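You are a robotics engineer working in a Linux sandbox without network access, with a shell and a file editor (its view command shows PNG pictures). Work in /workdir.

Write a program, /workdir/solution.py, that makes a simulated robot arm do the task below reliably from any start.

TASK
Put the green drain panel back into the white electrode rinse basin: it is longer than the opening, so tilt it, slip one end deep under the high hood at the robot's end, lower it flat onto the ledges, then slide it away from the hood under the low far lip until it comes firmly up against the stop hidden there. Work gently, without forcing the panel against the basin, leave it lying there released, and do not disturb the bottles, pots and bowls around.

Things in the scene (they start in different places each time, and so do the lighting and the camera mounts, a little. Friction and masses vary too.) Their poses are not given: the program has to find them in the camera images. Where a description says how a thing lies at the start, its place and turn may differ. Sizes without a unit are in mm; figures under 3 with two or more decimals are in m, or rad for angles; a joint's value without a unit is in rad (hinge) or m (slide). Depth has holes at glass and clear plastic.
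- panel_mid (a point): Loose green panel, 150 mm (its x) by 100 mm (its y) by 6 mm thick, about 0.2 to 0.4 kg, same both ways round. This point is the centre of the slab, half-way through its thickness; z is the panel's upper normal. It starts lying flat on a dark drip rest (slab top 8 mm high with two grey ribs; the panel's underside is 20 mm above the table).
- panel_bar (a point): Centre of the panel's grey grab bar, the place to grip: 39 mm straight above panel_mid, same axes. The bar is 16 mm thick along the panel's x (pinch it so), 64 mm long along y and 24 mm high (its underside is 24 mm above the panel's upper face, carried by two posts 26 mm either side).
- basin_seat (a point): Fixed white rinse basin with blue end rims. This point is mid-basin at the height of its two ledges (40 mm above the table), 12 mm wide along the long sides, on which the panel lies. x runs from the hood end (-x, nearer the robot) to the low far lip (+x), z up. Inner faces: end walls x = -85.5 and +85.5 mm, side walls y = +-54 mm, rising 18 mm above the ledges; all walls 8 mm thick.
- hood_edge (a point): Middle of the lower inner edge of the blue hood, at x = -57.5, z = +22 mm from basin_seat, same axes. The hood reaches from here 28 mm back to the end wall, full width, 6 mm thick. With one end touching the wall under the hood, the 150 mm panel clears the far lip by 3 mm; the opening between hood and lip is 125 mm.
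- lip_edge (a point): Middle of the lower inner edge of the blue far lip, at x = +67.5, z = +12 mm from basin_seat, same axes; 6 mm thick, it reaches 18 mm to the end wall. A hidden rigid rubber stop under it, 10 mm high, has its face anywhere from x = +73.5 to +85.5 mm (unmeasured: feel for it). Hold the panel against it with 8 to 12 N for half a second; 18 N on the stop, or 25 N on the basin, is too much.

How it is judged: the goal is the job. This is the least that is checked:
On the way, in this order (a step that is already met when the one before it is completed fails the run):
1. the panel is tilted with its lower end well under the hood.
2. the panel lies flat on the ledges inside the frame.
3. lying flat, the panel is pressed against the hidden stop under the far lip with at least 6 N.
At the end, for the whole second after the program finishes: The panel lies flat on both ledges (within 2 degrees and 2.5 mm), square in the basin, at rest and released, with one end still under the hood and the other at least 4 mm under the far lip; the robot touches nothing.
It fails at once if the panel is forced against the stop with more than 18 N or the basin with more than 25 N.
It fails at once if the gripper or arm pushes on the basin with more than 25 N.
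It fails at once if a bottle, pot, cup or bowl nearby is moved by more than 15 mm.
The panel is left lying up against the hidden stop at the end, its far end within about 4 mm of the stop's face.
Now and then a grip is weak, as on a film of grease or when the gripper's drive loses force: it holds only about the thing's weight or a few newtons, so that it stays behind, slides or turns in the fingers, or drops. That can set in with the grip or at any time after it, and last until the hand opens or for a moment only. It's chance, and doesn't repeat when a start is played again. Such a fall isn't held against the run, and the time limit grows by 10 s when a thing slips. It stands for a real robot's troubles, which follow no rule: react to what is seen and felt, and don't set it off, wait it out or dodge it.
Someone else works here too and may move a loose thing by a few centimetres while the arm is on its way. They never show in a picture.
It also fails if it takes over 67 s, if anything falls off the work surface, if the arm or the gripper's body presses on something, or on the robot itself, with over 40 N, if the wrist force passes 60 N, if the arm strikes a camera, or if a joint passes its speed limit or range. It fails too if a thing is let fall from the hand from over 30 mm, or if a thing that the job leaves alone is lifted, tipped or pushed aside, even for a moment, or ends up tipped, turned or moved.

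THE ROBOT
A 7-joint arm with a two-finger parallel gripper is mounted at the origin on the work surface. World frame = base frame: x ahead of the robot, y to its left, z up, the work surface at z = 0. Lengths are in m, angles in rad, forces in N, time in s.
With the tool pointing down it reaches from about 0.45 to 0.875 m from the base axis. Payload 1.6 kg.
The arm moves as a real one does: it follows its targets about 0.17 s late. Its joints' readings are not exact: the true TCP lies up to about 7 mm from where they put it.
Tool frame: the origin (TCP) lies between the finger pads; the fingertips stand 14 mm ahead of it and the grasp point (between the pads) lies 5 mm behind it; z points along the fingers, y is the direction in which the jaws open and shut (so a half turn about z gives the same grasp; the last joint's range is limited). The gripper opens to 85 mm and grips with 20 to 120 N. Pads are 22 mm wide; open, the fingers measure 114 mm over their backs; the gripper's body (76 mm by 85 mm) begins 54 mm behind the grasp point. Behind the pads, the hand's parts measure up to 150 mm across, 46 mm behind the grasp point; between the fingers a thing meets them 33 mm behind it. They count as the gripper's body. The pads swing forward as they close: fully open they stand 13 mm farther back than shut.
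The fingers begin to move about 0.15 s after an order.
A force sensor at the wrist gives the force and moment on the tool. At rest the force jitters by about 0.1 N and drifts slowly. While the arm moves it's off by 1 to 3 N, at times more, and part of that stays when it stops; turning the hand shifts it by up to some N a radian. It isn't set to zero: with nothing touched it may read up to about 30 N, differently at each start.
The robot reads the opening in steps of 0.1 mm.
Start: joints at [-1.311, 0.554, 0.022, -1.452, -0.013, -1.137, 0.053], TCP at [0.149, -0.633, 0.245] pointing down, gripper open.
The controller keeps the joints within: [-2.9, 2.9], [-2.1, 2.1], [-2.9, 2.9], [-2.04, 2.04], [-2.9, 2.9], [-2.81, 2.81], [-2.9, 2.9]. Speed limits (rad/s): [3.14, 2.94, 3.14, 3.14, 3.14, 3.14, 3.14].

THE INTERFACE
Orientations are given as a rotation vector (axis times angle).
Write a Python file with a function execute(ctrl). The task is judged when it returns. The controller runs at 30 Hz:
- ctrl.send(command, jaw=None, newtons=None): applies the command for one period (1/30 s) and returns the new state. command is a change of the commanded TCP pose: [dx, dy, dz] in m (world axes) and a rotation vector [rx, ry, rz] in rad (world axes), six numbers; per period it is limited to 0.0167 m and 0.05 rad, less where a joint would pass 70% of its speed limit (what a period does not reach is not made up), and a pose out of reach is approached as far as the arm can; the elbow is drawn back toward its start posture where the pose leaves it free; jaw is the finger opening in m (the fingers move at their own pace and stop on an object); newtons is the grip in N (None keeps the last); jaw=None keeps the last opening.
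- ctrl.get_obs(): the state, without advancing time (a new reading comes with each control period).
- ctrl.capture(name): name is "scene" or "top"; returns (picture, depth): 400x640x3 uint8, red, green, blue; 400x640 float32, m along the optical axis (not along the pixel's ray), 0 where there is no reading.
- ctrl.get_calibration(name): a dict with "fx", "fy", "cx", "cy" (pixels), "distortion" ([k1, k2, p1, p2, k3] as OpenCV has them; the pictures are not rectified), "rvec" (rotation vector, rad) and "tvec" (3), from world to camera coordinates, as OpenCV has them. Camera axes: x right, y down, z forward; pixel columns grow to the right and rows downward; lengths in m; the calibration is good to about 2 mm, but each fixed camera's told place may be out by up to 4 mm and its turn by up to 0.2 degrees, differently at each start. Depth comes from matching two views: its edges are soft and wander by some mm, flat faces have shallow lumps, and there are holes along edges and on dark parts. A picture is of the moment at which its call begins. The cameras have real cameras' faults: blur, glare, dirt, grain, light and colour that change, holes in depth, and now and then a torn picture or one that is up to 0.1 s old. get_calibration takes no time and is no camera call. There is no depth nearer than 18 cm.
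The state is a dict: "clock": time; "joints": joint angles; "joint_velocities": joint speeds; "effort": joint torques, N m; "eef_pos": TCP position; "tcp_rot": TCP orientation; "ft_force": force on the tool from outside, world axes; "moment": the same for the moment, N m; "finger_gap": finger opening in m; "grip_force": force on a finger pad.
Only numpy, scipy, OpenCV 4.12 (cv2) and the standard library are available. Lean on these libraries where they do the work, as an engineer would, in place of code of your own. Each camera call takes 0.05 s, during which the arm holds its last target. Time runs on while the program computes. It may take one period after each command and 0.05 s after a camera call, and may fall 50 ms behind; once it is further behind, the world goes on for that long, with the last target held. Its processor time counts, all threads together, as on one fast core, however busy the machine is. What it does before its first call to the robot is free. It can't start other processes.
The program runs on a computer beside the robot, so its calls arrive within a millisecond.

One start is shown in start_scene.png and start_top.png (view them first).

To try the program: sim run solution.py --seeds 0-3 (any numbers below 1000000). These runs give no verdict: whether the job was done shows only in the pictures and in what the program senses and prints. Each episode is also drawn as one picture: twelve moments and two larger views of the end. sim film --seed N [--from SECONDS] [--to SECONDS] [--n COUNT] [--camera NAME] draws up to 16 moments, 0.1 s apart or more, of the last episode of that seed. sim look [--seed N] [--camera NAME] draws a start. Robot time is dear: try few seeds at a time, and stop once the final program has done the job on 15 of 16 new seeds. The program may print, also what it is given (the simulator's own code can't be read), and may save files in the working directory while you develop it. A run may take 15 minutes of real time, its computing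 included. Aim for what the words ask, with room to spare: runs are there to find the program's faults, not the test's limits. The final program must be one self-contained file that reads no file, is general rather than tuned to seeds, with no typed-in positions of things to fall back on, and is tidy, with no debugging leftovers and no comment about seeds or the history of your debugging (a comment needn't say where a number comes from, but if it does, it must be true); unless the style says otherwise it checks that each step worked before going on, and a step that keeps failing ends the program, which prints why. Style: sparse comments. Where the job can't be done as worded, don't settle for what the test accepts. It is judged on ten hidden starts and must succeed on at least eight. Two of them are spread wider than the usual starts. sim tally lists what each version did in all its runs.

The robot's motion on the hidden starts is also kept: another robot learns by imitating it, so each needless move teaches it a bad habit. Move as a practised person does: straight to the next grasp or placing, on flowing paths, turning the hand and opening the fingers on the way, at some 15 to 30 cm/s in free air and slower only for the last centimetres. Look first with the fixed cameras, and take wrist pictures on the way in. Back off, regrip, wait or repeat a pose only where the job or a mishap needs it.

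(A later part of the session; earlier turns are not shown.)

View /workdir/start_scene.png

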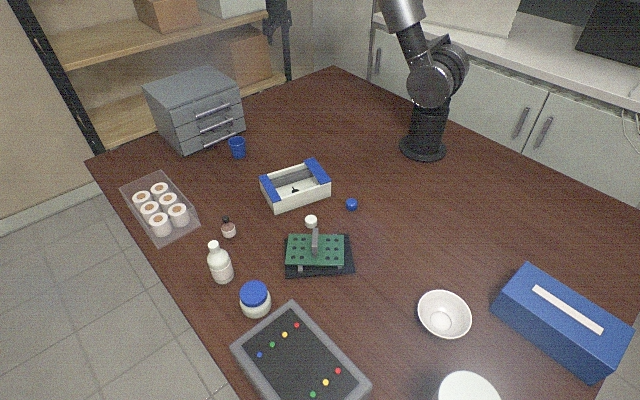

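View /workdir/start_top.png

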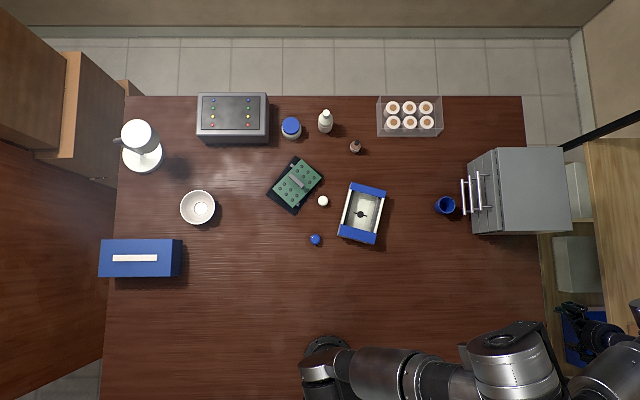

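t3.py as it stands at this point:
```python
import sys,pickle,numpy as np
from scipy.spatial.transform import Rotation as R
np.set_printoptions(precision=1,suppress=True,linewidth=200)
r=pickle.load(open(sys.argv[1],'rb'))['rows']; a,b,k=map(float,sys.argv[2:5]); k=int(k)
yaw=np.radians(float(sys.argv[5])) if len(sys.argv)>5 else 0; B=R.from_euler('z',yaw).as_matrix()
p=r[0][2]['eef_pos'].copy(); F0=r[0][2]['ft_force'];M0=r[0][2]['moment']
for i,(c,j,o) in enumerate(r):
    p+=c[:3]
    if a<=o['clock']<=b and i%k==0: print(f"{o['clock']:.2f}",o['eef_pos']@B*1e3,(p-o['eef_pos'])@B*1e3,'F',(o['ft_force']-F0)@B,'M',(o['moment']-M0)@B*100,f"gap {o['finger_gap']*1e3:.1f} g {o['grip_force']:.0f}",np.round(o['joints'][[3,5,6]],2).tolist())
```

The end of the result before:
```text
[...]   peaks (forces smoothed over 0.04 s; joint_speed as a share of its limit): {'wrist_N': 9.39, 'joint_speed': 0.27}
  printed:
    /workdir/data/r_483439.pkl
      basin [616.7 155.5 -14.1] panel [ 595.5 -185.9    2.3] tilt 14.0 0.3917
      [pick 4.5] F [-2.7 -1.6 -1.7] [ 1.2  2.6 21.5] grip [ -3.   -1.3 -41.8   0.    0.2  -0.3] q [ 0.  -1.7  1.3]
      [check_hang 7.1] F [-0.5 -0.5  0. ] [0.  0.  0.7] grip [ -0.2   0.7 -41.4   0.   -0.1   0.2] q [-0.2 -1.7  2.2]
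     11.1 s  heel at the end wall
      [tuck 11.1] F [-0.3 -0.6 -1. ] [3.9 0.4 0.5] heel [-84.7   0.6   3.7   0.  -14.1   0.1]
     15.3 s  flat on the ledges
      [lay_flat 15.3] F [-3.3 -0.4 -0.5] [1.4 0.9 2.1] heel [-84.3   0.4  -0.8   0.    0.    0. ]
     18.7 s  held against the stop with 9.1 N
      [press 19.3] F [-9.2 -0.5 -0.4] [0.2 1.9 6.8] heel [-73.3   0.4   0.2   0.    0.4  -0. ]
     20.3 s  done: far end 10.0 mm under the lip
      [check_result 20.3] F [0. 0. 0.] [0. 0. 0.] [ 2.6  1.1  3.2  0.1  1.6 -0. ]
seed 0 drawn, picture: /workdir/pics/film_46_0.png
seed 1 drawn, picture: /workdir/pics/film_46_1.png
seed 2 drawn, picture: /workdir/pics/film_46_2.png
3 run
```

```bash
cd /workdir; python3 t3.py data/r_118664.pkl 3.7 5 1 -16.6 | cut -c1-130; python3 t3.py data/r_118664.pkl 10.3 22 4 -16.6 | cut -c1-130
```

View /workdir/pics/film_46_0.png

```text
3.70 [472.1  60.9  88.5] [ -0.4   0.5 -19.7] F [-0.9 -0.6  0.4] M [-2.1  1.7 -1.7] gap 56.0 g 0 [-2.03, -0.59, 0.8]
3.73 [472.   60.9  84.4] [ -0.3   0.5 -18.6] F [-1.  -0.3  0.1] M [-1.7  0.7 -2.4] gap 56.0 g 0 [-2.03, -0.59, 0.79]
3.77 [471.8  60.9  80.4] [ -0.2   0.5 -17.1] F [-0.8 -0.5  0.2] M [-4.   1.6 -4.5] gap 56.0 g 0 [-2.03, -0.58, 0.79]
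3.80 [471.7  60.9  76.6] [ -0.1   0.5 -15.3] F [-0.6 -0.4  0.2] M [-3.   2.  -1.5] gap 56.0 g 0 [-2.03, -0.57, 0.78]
3.83 [471.6  60.9  73. ] [  0.1   0.5 -13.3] F [-0.5 -0.3  0.1] M [-2.5  1.6 -1.1] gap 56.0 g 0 [-2.03, -0.56, 0.77]
3.87 [471.5  60.9  69.8] [  0.2   0.5 -11.3] F [-0.7  0.  -0.5] M [-2.7  2.  -1.3] gap 56.0 g 0 [-2.03, -0.56, 0.77]
3.90 [471.4  60.9  67. ] [ 0.3  0.5 -9.3] F [-0.8 -0.5 -0.8] M [-3.2  1.7 -2.7] gap 56.0 g 0 [-2.03, -0.55, 0.76]
3.93 [471.3  61.   64.7] [ 0.3  0.4 -7.4] F [-1.5 -0.  -0.7] M [-1.7  1.3 -3.8] gap 56.0 g 0 [-2.03, -0.55, 0.76]
3.97 [471.3  60.9  62.8] [ 0.3  0.5 -5.7] F [-1.2 -0.3 -0.5] M [-3.   0.5 -3.6] gap 56.0 g 0 [-2.03, -0.54, 0.76]
4.00 [471.4  61.   61.3] [ 0.3  0.4 -4.2] F [-1.5 -0.1 -0.3] M [-3.1  1.3 -2.1] gap 56.0 g 0 [-2.03, -0.54, 0.75]
4.03 [471.4  61.   60.2] [ 0.2  0.4 -3.2] F [-1.3 -0.1  0.1] M [-2.8  0.2 -1.9] gap 56.0 g 0 [-2.03, -0.54, 0.75]
4.07 [471.5  61.   59.5] [ 0.1  0.4 -2.4] F [-1.  -0.2  0.3] M [-1.7  1.  -1.5] gap 56.0 g 0 [-2.03, -0.54, 0.75]
4.10 [471.7  61.   59. ] [-0.   0.4 -2. ] F [-0.9 -0.3 -0.1] M [-2.3  2.6 -2.8] gap 56.0 g 0 [-2.03, -0.53, 0.75]
4.13 [471.8  61.   58.8] [-0.1  0.4 -1.7] F [-0.8 -0.6  0. ] M [-3.3  1.1 -1.8] gap 56.0 g 0 [-2.03, -0.53, 0.75]
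4.17 [471.9  61.   58.7] [-0.3  0.4 -1.6] F [-1.  -0.4  0.1] M [-3.6  1.8 -1.7] gap 56.0 g 0 [-2.03, -0.53, 0.75]
4.20 [472.   61.   58.7] [-0.4  0.4 -1.6] F [-0.9 -0.2  0.1] M [-2.5  1.8 -2.6] gap 54.6 g 0 [-2.03, -0.53, 0.74]
4.23 [472.1  61.   58.7] [-0.4  0.4 -1.6] F [-0.9 -0.2 -0. ] M [-2.7  1.  -2.6] gap 50.1 g 0 [-2.03, -0.53, 0.74]
4.27 [472.1  61.   58.6] [-0.5  0.4 -1.6] F [-0.9 -0.2  0. ] M [-4.3  2.3 -2.6] gap 45.2 g 0 [-2.03, -0.53, 0.74]
4.30 [472.2  61.   58.6] [-0.5  0.4 -1.6] F [-0.9 -0.2  0. ] M [-3.4  0.9 -2. ] gap 40.3 g 0 [-2.03, -0.53, 0.74]
4.33 [472.2  61.   58.6] [-0.5  0.4 -1.5] F [-1.  -0.2  0. ] M [-1.7  0.4 -3.7] gap 35.3 g 0 [-2.03, -0.53, 0.74]
4.37 [472.2  61.   58.5] [-0.5  0.4 -1.5] F [-1.  -0.1 -0.1] M [-2.8  1.  -2.4] gap 30.2 g 0 [-2.03, -0.53, 0.74]
4.40 [472.1  60.9  58.5] [-0.4  0.5 -1.4] F [-4.7 -2.3  2. ] M [-26.5  37.7  -4.5] gap 25.2 g 1 [-2.03, -0.53, 0.74]
4.43 [472.   60.8  58.4] [-0.3  0.5 -1.3] F [-1.8 -0.2  0.3] M [-9.2  8.5 -0.9] gap 20.2 g 0 [-2.03, -0.53, 0.74]
4.47 [472.   60.8  58.4] [-0.3  0.6 -1.3] F [-1.1  4.8 26.3] M [46.7 32.5 -4.1] gap 15.4 g 34 [-2.03, -0.53, 0.74]
4.50 [472.1  60.8  58.4] [-0.4  0.6 -1.4] F [-2.7  2.5 19.2] M [24.8 52.2 -3.7] gap 15.0 g 71 [-2.03, -0.53, 0.74]
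4.63 [472.1  60.8  58.4] [-0.4  0.6 -1.4] F [-1.6  0.8 15.1] M [-5.5 30.5 -4.8] gap 15.0 g 70 [-2.03, -0.53, 0.74]
4.67 [472.1  60.8  58.5] [-0.4  0.6 -1.1] F [-1.6  0.6 14.9] M [-4.4 28.9 -6. ] gap 15.0 g 70 [-2.03, -0.53, 0.74]
4.70 [472.1  60.8  58.4] [-0.4  0.6 -0.4] F [-1.6  0.8 14.9] M [-4.8 29.7 -5.6] gap 15.0 g 70 [-2.03, -0.53, 0.74]
4.73 [472.1  60.8  58.5] [-0.4  0.6  0.9] F [-1.4  0.7 14.6] M [-4.3 28.6 -4.6] gap 15.0 g 70 [-2.03, -0.53, 0.74]
4.77 [472.1  60.8  58.5] [-0.4  0.6  2.9] F [-1.   0.6 12. ] M [-4.5 19.9 -4.5] gap 15.0 g 70 [-2.03, -0.53, 0.74]
4.80 [472.   60.8  58.5] [-0.4  0.6  5.6] F [0.1 0.1 0.7] M [-12.7   1.9   1. ] gap 15.0 g 68 [-2.03, -0.53, 0.74]
4.83 [471.7  60.8  58.7] [-0.1  0.6  9.1] F [-0.2 -0.2 -3.8] M [ 0.7 -8.3 -1.9] gap 15.0 g 68 [-2.03, -0.53, 0.74]
4.87 [471.   60.9  59.3] [ 0.7  0.5 12.9] F [-0.6 -0.4 -3.8] M [-2.  -0.9 -2.3] gap 15.0 g 68 [-2.03, -0.54, 0.74]
4.90 [470.1  60.9  60.5] [ 1.5  0.5 16.8] F [-0.9 -0.5 -4.1] M [-5.4  6.4 -1.7] gap 15.0 g 68 [-2.03, -0.54, 0.75]
4.93 [469.5  60.9  62.5] [ 2.1  0.5 20.4] F [-1.2  0.5 -4.3] M [-0.9  6.4 -2.4] gap 15.0 g 68 [-2.03, -0.55, 0.75]
4.97 [469.4  60.9  65.5] [ 2.3  0.5 23.5] F [-1.1 -0.2 -4.1] M [-2.3  6.1 -1.1] gap 15.0 g 68 [-2.03, -0.55, 0.75]
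5.00 [469.6  60.8  69.4] [ 2.   0.7 25.7] F [-0.5 -0.6 -4.3] M [-3.   3.5 -2.4] gap 15.0 g 68 [-2.03, -0.56, 0.75]
10.38 [390.8 400.6 102.1] [-1.4  0.4 -0.8] F [ 1.7 -0.3 -3. ] M [ 3.9 34.9  4.9] gap 15.0 g 68 [-1.88, -0.5, 2.42]
10.52 [389.8 400.6 102.1] [-1.4  0.4 -0.8] F [ 1.7 -0.2 -3. ] M [ 3.1 34.7  2.9] gap 15.0 g 68 [-1.89, -0.5, 2.42]
10.65 [388.9 400.7 102.1] [-1.4  0.4 -0.9] F [ 2.5 -0.3 -2.9] M [ 4.6 16.9  7.4] gap 15.0 g 68 [-1.89, -0.5, 2.43]
10.78 [388.6 400.8 102.4] [-2.1  0.3 -1.1] F [ 4.5 -0.6 -3.4] M [  1.6 -33.2  13.1] gap 15.0 g 68 [-1.89, -0.5, 2.43]
10.92 [388.5 400.8 102.6] [-0.3  0.3 -1.3] F [ 6.2 -0.3 -3.6] M [  4.2 -66.3  12.1] gap 15.0 g 68 [-1.89, -0.5, 2.43]
11.05 [388.5 400.7 102.6] [ 0.1  0.4 -1.6] F [ 5.6  0.7 -3.1] M [ 19.4 -51.1  12.3] gap 15.0 g 68 [-1.89, -0.5, 2.43]
11.18 [388.8 400.5 102.1] [ 0.7  0.6 -2.1] F [ 5.6  0.2 -2.4] M [ 11.9 -59.2   9.2] gap 15.0 g 68 [-1.89, -0.51, 2.42]
11.32 [389.5 400.5 100.9] [ 1.5  0.6 -2.8] F [ 5.6 -0.7 -2. ] M [  1.8 -62.6  10.6] gap 15.0 g 69 [-1.88, -0.52, 2.41]
11.45 [390.7 400.4  99.2] [ 2.1  0.6 -3.5] F [ 5.2 -0.7 -2.7] M [ -2.6 -52.5  12.6] gap 15.0 g 69 [-1.87, -0.54, 2.39]
11.58 [392.3 400.4  96.8] [ 2.2  0.7 -3.6] F [ 3.8 -0.3 -2.6] M [ -1.3 -31.9  11.4] gap 15.0 g 69 [-1.85, -0.57, 2.37]
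11.72 [393.8 400.3  94.5] [ 2.1  0.7 -4. ] F [ 3.5 -0.8 -3.2] M [  4.1 -26.5  10. ] gap 15.0 g 68 [-1.84, -0.6, 2.34]
11.85 [395.3 400.5  92.7] [ 1.9  0.6 -4.7] F [ 2.6 -0.7 -2.9] M [  3.5 -18.8   7.9] gap 15.0 g 68 [-1.82, -0.64, 2.32]
11.98 [396.7 400.5  90. ] [ 1.4  0.5 -4.3] F [ 2.3 -0.3 -2.9] M [ 3.7 -7.   3.1] gap 15.0 g 69 [-1.8, -0.67, 2.29]
12.12 [397.8 400.5  87.2] [ 0.7  0.6 -2.8] F [ 1.9 -0.3 -3. ] M [ 4.4 -5.1  1.7] gap 15.0 g 69 [-1.79, -0.7, 2.28]
12.25 [398.5 400.4  85.4] [ 0.   0.7 -1.6] F [ 1.6  0.1 -3.2] M [ 6.8 -6.8 -0.9] gap 15.0 g 69 [-1.78, -0.71, 2.27]
12.38 [398.8 400.6  84.7] [-0.4  0.4 -1. ] F [ 2.9 -0.4 -3. ] M [ -1.6 -42.7  10.7] gap 15.0 g 69 [-1.77, -0.72, 2.27]
12.52 [398.8 400.8  84.2] [ 0.2  0.3 -0.4] F [ 3.6  0.1 -2.8] M [  6.2 -49.5   9.3] gap 15.0 g 69 [-1.77, -0.72, 2.27]
12.65 [398.9 400.8  84. ] [ 1.3  0.3 -0.2] F [ 2.7  0.  -3.3] M [  9.6 -35.3   5. ] gap 15.0 g 69 [-1.77, -0.73, 2.27]
12.78 [399.2 400.6  84.1] [ 1.1  0.4 -0.4] F [ 1.3 -0.1 -3.1] M [ 8.3 -7.  -1.2] gap 15.0 g 69 [-1.77, -0.73, 2.27]
12.92 [399.9 400.7  84.4] [ 0.4  0.4 -1. ] F [ 1.5 -0.3 -3.3] M [ 7.5 -6.1 -0.4] gap 15.0 g 69 [-1.77, -0.73, 2.28]
13.05 [400.6 401.   84.6] [-0.2  0.  -1.4] F [ 1.7 -0.2 -3.1] M [ 5.7 -7.4 -0.1] gap 15.0 g 69 [-1.77, -0.73, 2.28]
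13.18 [400.6 400.9  84.3] [-0.3  0.1 -1.4] F [ 1.5 -0.1 -3.1] M [ 4.6 -5.  -0.3] gap 15.0 g 69 [-1.78, -0.72, 2.28]
13.32 [400.6 400.7  83.9] [-0.2  0.3 -1.3] F [ 1.6 -0.4 -3.2] M [ 4.3 -6.   0.7] gap 15.0 g 69 [-1.78, -0.72, 2.29]
13.45 [400.6 400.7  83.6] [-0.2  0.4 -1.2] F [ 1.3 -0.1 -3. ] M [ 6.  -7.6  0.1] gap 15.0 g 69 [-1.78, -0.72, 2.29]
13.58 [400.6 400.6  83.3] [-0.2  0.4 -1.2] F [ 1.4 -0.2 -3.1] M [ 7.6 -6.9 -0.8] gap 15.0 g 69 [-1.78, -0.72, 2.29]
13.72 [400.6 400.6  83. ] [-0.2  0.4 -1.2] F [ 1.3 -0.2 -3.2] M [ 4.8 -8.  -1.3] gap 15.0 g 69 [-1.78, -0.72, 2.3]
13.85 [400.6 400.6  82.7] [-0.2  0.4 -1.2] F [ 1.4 -0.2 -3.1] M [ 6.8 -7.4 -0.5] gap 15.0 g 69 [-1.78, -0.72, 2.3]
13.98 [400.6 400.6  82.5] [-0.2  0.4 -1.2] F [ 1.4 -0.2 -3. ] M [ 5.5 -5.5  0.8] gap 15.0 g 69 [-1.78, -0.72, 2.3]
14.12 [400.6 400.6  82.2] [-0.2  0.5 -1.2] F [ 1.5 -0.2 -3.1] M [ 6.5 -5.8 -1.4] gap 15.0 g 69 [-1.78, -0.72, 2.3]
14.25 [400.6 400.6  81.9] [-0.2  0.4 -1.2] F [ 1.4 -0.2 -3.1] M [ 3.4 -6.5  0.3] gap 15.0 g 69 [-1.78, -0.72, 2.31]
14.38 [400.6 400.6  81.7] [-0.2  0.4 -1.2] F [ 1.5 -0.3 -3.2] M [ 6.8 -6.2 -1.3] gap 15.0 g 69 [-1.79, -0.71, 2.31]
14.52 [400.6 400.6  81.4] [-0.2  0.4 -1.2] F [ 1.4 -0.1 -3.1] M [ 4.8 -6.3 -0.1] gap 15.0 g 69 [-1.79, -0.71, 2.31]
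14.65 [400.6 400.6  81.1] [-0.2  0.4 -1.2] F [ 1.4 -0.3 -3.1] M [ 5.4 -6.6  0. ] gap 15.0 g 69 [-1.79, -0.71, 2.31]
14.78 [400.6 400.6  80.9] [-0.2  0.4 -1.2] F [ 1.4 -0.2 -3.1] M [ 4.9 -5.8 -0.6] gap 15.0 g 69 [-1.79, -0.71, 2.31]
14.92 [400.6 400.6  80.6] [-0.2  0.4 -1.2] F [ 1.6 -0.3 -3.3] M [ 4.7 -7.6 -0.8] gap 15.0 g 69 [-1.79, -0.71, 2.32]
15.05 [400.6 400.6  80.3] [-0.2  0.4 -1.2] F [ 1.5 -0.3 -3.1] M [ 6.2 -6.9  0.3] gap 15.0 g 69 [-1.79, -0.71, 2.32]
15.18 [400.6 400.6  80.1] [-0.2  0.5 -1.2] F [ 1.4 -0.2 -3.1] M [ 5.3 -6.2 -0.2] gap 15.0 g 69 [-1.79, -0.71, 2.32]
15.32 [400.6 400.6  79.8] [-0.2  0.5 -1.2] F [ 1.5 -0.3 -3.2] M [ 6.5 -7.   0.5] gap 15.0 g 69 [-1.79, -0.71, 2.32]
15.45 [400.6 400.6  79.5] [-0.2  0.4 -1.2] F [ 1.5 -0.1 -3.1] M [ 5.7 -5.7 -1.7] gap 15.0 g 69 [-1.79, -0.71, 2.32]
15.58 [400.6 400.6  79.3] [-0.2  0.4 -1.2] F [ 1.5 -0.4 -3.1] M [ 5.1 -7.8  0.2] gap 15.0 g 69 [-1.79, -0.71, 2.32]
15.72 [400.6 400.6  79. ] [-0.2  0.4 -1.2] F [ 1.6 -0.2 -3.1] M [ 5.4 -7.9 -0.6] gap 15.0 g 69 [-1.79, -0.71, 2.33]
15.85 [400.7 400.7  78.9] [-0.   0.4 -0.7] F [ 1.2 -0.3 -1.5] M [  2.2 -10.7  -1.5] gap 15.0 g 69 [-1.79, -0.71, 2.33]
15.98 [400.9 400.7  78.9] [ 1.   0.4 -0.7] F [ 1.4 -0.1 -2.7] M [ 5.1 -8.6  0.7] gap 15.0 g 69 [-1.79, -0.71, 2.33]
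16.12 [401.5 400.3  78.8] [ 1.5  0.7 -0.7] F [ 1.  -0.1 -0.9] M [ 6.7 -9.7 -0.3] gap 15.0 g 69 [-1.79, -0.71, 2.33]
16.25 [402.8 400.3  79.2] [ 1.5  0.8 -1. ] F [ 1.6 -0.4 -3.2] M [ 5.  -5.  -0.6] gap 15.0 g 69 [-1.79, -0.71, 2.33]
16.38 [404.3 400.6  79.6] [ 1.2  0.4 -1.5] F [ 1.2 -0.4 -3.1] M [ 5.7 -5.8 -1.2] gap 15.0 g 69 [-1.79, -0.71, 2.33]
16.52 [405.4 400.6  79.4] [ 1.2  0.4 -1.3] F [ 1.3  0.  -3.1] M [ 5.5 -7.7 -0.7] gap 15.0 g 69 [-1.79, -0.71, 2.33]
16.65 [406.6 400.6  79. ] [ 1.3  0.5 -1. ] F [ 1.4 -0.2 -3.2] M [ 5.  -5.7 -0.7] gap 15.0 g 69 [-1.78, -0.71, 2.33]
16.78 [407.8 400.7  78.9] [ 1.2  0.4 -1. ] F [ 1.2 -0.2 -2.6] M [ 5.  -8.2 -1.4] gap 15.0 g 69 [-1.78, -0.71, 2.33]
16.92 [409.1 400.7  78.9] [ 1.2  0.4 -1. ] F [ 1.2 -0.3 -2. ] M [  3.5 -10.5  -0.7] gap 15.0 g 69 [-1.78, -0.71, 2.33]
17.05 [410.2 400.7  78.9] [ 1.2  0.4 -1. ] F [ 1.2 -0.4 -1.3] M [  2.  -11.3  -1.2] gap 15.0 g 69 [-1.78, -0.71, 2.33]
17.18 [411.4 400.7  78.9] [ 1.2  0.4 -1. ] F [ 0.7 -0.2 -1. ] M [  4.1 -10.7  -1.6] gap 15.0 g 69 [-1.78, -0.71, 2.33]
17.32 [412.6 400.7  78.9] [ 1.2  0.4 -0.9] F [ 0.8 -0.2 -0.7] M [  2.9 -12.8  -0.2] gap 15.0 g 69 [-1.78, -0.72, 2.33]
17.45 [413.8 400.7  78.8] [ 1.2  0.4 -0.9] F [ 0.7 -0.4 -0.7] M [  4.1 -12.8  -0.3] gap 15.0 g 69 [-1.77, -0.72, 2.33]
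17.58 [415.  400.7  78.8] [ 1.2  0.4 -0.9] F [ 0.7 -0.2 -0.6] M [  2.7 -12.7  -1. ] gap 15.0 g 69 [-1.77, -0.72, 2.33]
17.72 [416.2 400.6  78.8] [ 1.2  0.4 -0.9] F [ 0.2 -0.1 -0.3] M [  3.  -12.1  -0.4] gap 15.0 g 69 [-1.77, -0.72, 2.33]
17.85 [417.4 400.6  78.8] [ 1.2  0.4 -0.8] F [ 0.6  0.1 -0.4] M [  4.4 -12.   -1. ] gap 15.0 g 69 [-1.77, -0.72, 2.33]
17.98 [418.6 400.6  78.8] [ 1.3  0.4 -0.8] F [ 0.4 -0.1 -0.2] M [  3.5 -12.5   0.7] gap 15.0 g 69 [-1.77, -0.72, 2.33]
18.12 [419.4 400.6  78.8] [ 1.6  0.5 -0.8] F [-1.7 -0.1  2.2] M [ 7.8 22.4  4.6] gap 15.0 g 69 [-1.76, -0.72, 2.33]
18.25 [419.5 400.5  78.9] [ 2.   0.5 -0.5] F [-5.5 -1.1  5.3] M [-1.9 79.4  5. ] gap 15.0 g 70 [-1.76, -0.73, 2.33]
18.38 [419.5 400.5  78.9] [ 2.2  0.5 -0.1] F [-6.5 -0.9  6.1] M [-1.5 98.9  4. ] gap 15.0 g 70 [-1.76, -0.73, 2.33]
18.52 [419.6 400.5  79. ] [2.4 0.6 0.4] F [-7.2 -1.1  6.7] M [  3.9 108.4   2.8] gap 15.0 g 70 [-1.76, -0.73, 2.33]
18.65 [419.6 400.5  79. ] [2.5 0.6 1. ] F [-7.5 -0.8  7. ] M [  8.2 109.9   1.8] gap 15.0 g 70 [-1.76, -0.73, 2.33]
18.78 [419.7 400.5  79.2] [2.6 0.6 1.3] F [-6.2 -0.3  3.2] M [ 19.8 108.9   3.1] gap 15.0 g 70 [-1.76, -0.73, 2.33]
18.92 [419.7 400.4  79.3] [2.8 0.6 1.3] F [-5.5  0.1  0.7] M [ 29.5 112.7   5.5] gap 15.0 g 69 [-1.76, -0.73, 2.33]
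19.05 [419.8 400.4  79.4] [3.  0.6 1.3] F [-5.8  0.1  0.7] M [ 32.4 122.    3.5] gap 15.0 g 69 [-1.76, -0.73, 2.34]
19.18 [419.8 400.4  79.4] [3.3 0.6 1.3] F [-6.6  0.1  1.1] M [ 30.5 133.    5.6] gap 15.0 g 69 [-1.76, -0.73, 2.34]
19.32 [419.8 400.4  79.5] [3.4 0.6 1.3] F [-7.1  0.1  1.2] M [ 31.9 144.1   3.7] gap 15.0 g 69 [-1.76, -0.73, 2.34]
19.45 [419.8 400.4  79.5] [3.6 0.6 1.4] F [-7.6  0.2  1.4] M [ 32.5 149.9   1.5] gap 15.0 g 69 [-1.76, -0.73, 2.34]
19.58 [419.9 400.4  79.5] [3.7 0.6 1.4] F [-7.8  0.2  1.3] M [ 33.1 158.    2.1] gap 15.0 g 69 [-1.76, -0.73, 2.34]
19.72 [419.9 400.4  79.5] [3.8 0.6 1.5] F [-8.1  0.2  1.3] M [ 34.3 162.3   3.1] gap 15.0 g 69 [-1.76, -0.73, 2.34]
19.85 [419.9 400.4  79.6] [3.9 0.6 1.5] F [-8.3  0.1  1.1] M [ 33.8 168.3   2.4] gap 15.0 g 69 [-1.76, -0.73, 2.34]
19.98 [419.9 400.4  79.6] [3.9 0.6 1.5] F [-8.5  0.   0.8] M [ 33.5 173.8   3.1] gap 15.0 g 69 [-1.76, -0.73, 2.34]
20.12 [419.9 400.4  79.6] [4.  0.6 1.5] F [-8.7  0.   0.7] M [ 32.6 178.    3.5] gap 15.0 g 69 [-1.76, -0.73, 2.34]
20.25 [420.  400.4  79.7] [4.  0.6 1.5] F [-8.8 -0.   0.5] M [ 30.  184.5   0.8] gap 15.0 g 69 [-1.76, -0.74, 2.34]
20.38 [420.  400.4  79.7] [4.  0.6 1.6] F [-8.9 -0.1  0.3] M [ 28.2 188.9   2.8] gap 15.0 g 69 [-1.76, -0.74, 2.34]
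20.52 [420.  400.5  79.8] [4.1 0.6 1.6] F [-9.1 -0.3  0. ] M [ 26.6 192.3   1.4] gap 15.0 g 69 [-1.76, -0.74, 2.34]
20.65 [420.  400.5  79.8] [3.2 0.6 1.5] F [-8.8 -0.8 -0.9] M [ 14.9 195.9   2.6] gap 15.0 g 69 [-1.76, -0.74, 2.34]
20.78 [420.  400.5  80. ] [2.4 0.6 1.4] F [-6.   0.2 -3.9] M [ 35.8 155.8   3.3] gap 15.0 g 69 [-1.76, -0.74, 2.34]
20.92 [420.  400.5  80. ] [1.6 0.6 1.3] F [-4.6  0.8 -5.4] M [ 36.7 133.8   6.8] gap 15.0 g 68 [-1.76, -0.73, 2.34]
21.05 [420.  400.4  80. ] [0.9 0.6 1.2] F [-3.4  1.4 -5.6] M [ 39.8 111.1  12. ] gap 15.0 g 68 [-1.76, -0.73, 2.35]
21.18 [419.9 400.3  80.1] [1.  0.8 1. ] F [-3.4  1.5 -5.4] M [ 38.8 110.2  13.3] gap 15.0 g 68 [-1.77, -0.73, 2.35]
21.32 [421.4 400.7  81.2] [-0.5  0.3 -0.1] F [ 1.2 -0.4 -0.3] M [ 1.5 -6.5 -0.5] gap 30.8 g 0 [-1.77, -0.73, 2.35]
21.45 [421.6 401.   82. ] [-0.7  0.1 -0. ] F [ 1.6 -0.2  0.1] M [ 3.1 -6.5 -0.2] gap 50.7 g 0 [-1.77, -0.73, 2.35]
21.58 [421.7 401.   83.2] [-0.8  0.1  7.8] F [ 1.4  0.2 -0.5] M [ 7.6 -6.9  0.6] gap 56.0 g 0 [-1.77, -0.73, 2.35]
21.72 [420.5 399.8  89.9] [ 0.4  1.4 19.9] F [ 1.3 -0.3 -0.6] M [ 3.8 -6.4 -0.5] gap 56.0 g 0 [-1.76, -0.74, 2.35]
21.85 [421.1 400.4 106.8] [-0.2  0.9 22.6] F [2.6 0.1 0.9] M [ 7.7 -7.  -2.5] gap 56.0 g 0 [-1.75, -0.78, 2.35]
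21.98 [422.1 400.8 126.3] [-1.2  0.6 13.4] F [ 1.2 -0.5  0.4] M [ 7.4 -6.6 -0.6] gap 56.0 g 0 [-1.74, -0.81, 2.35]
```

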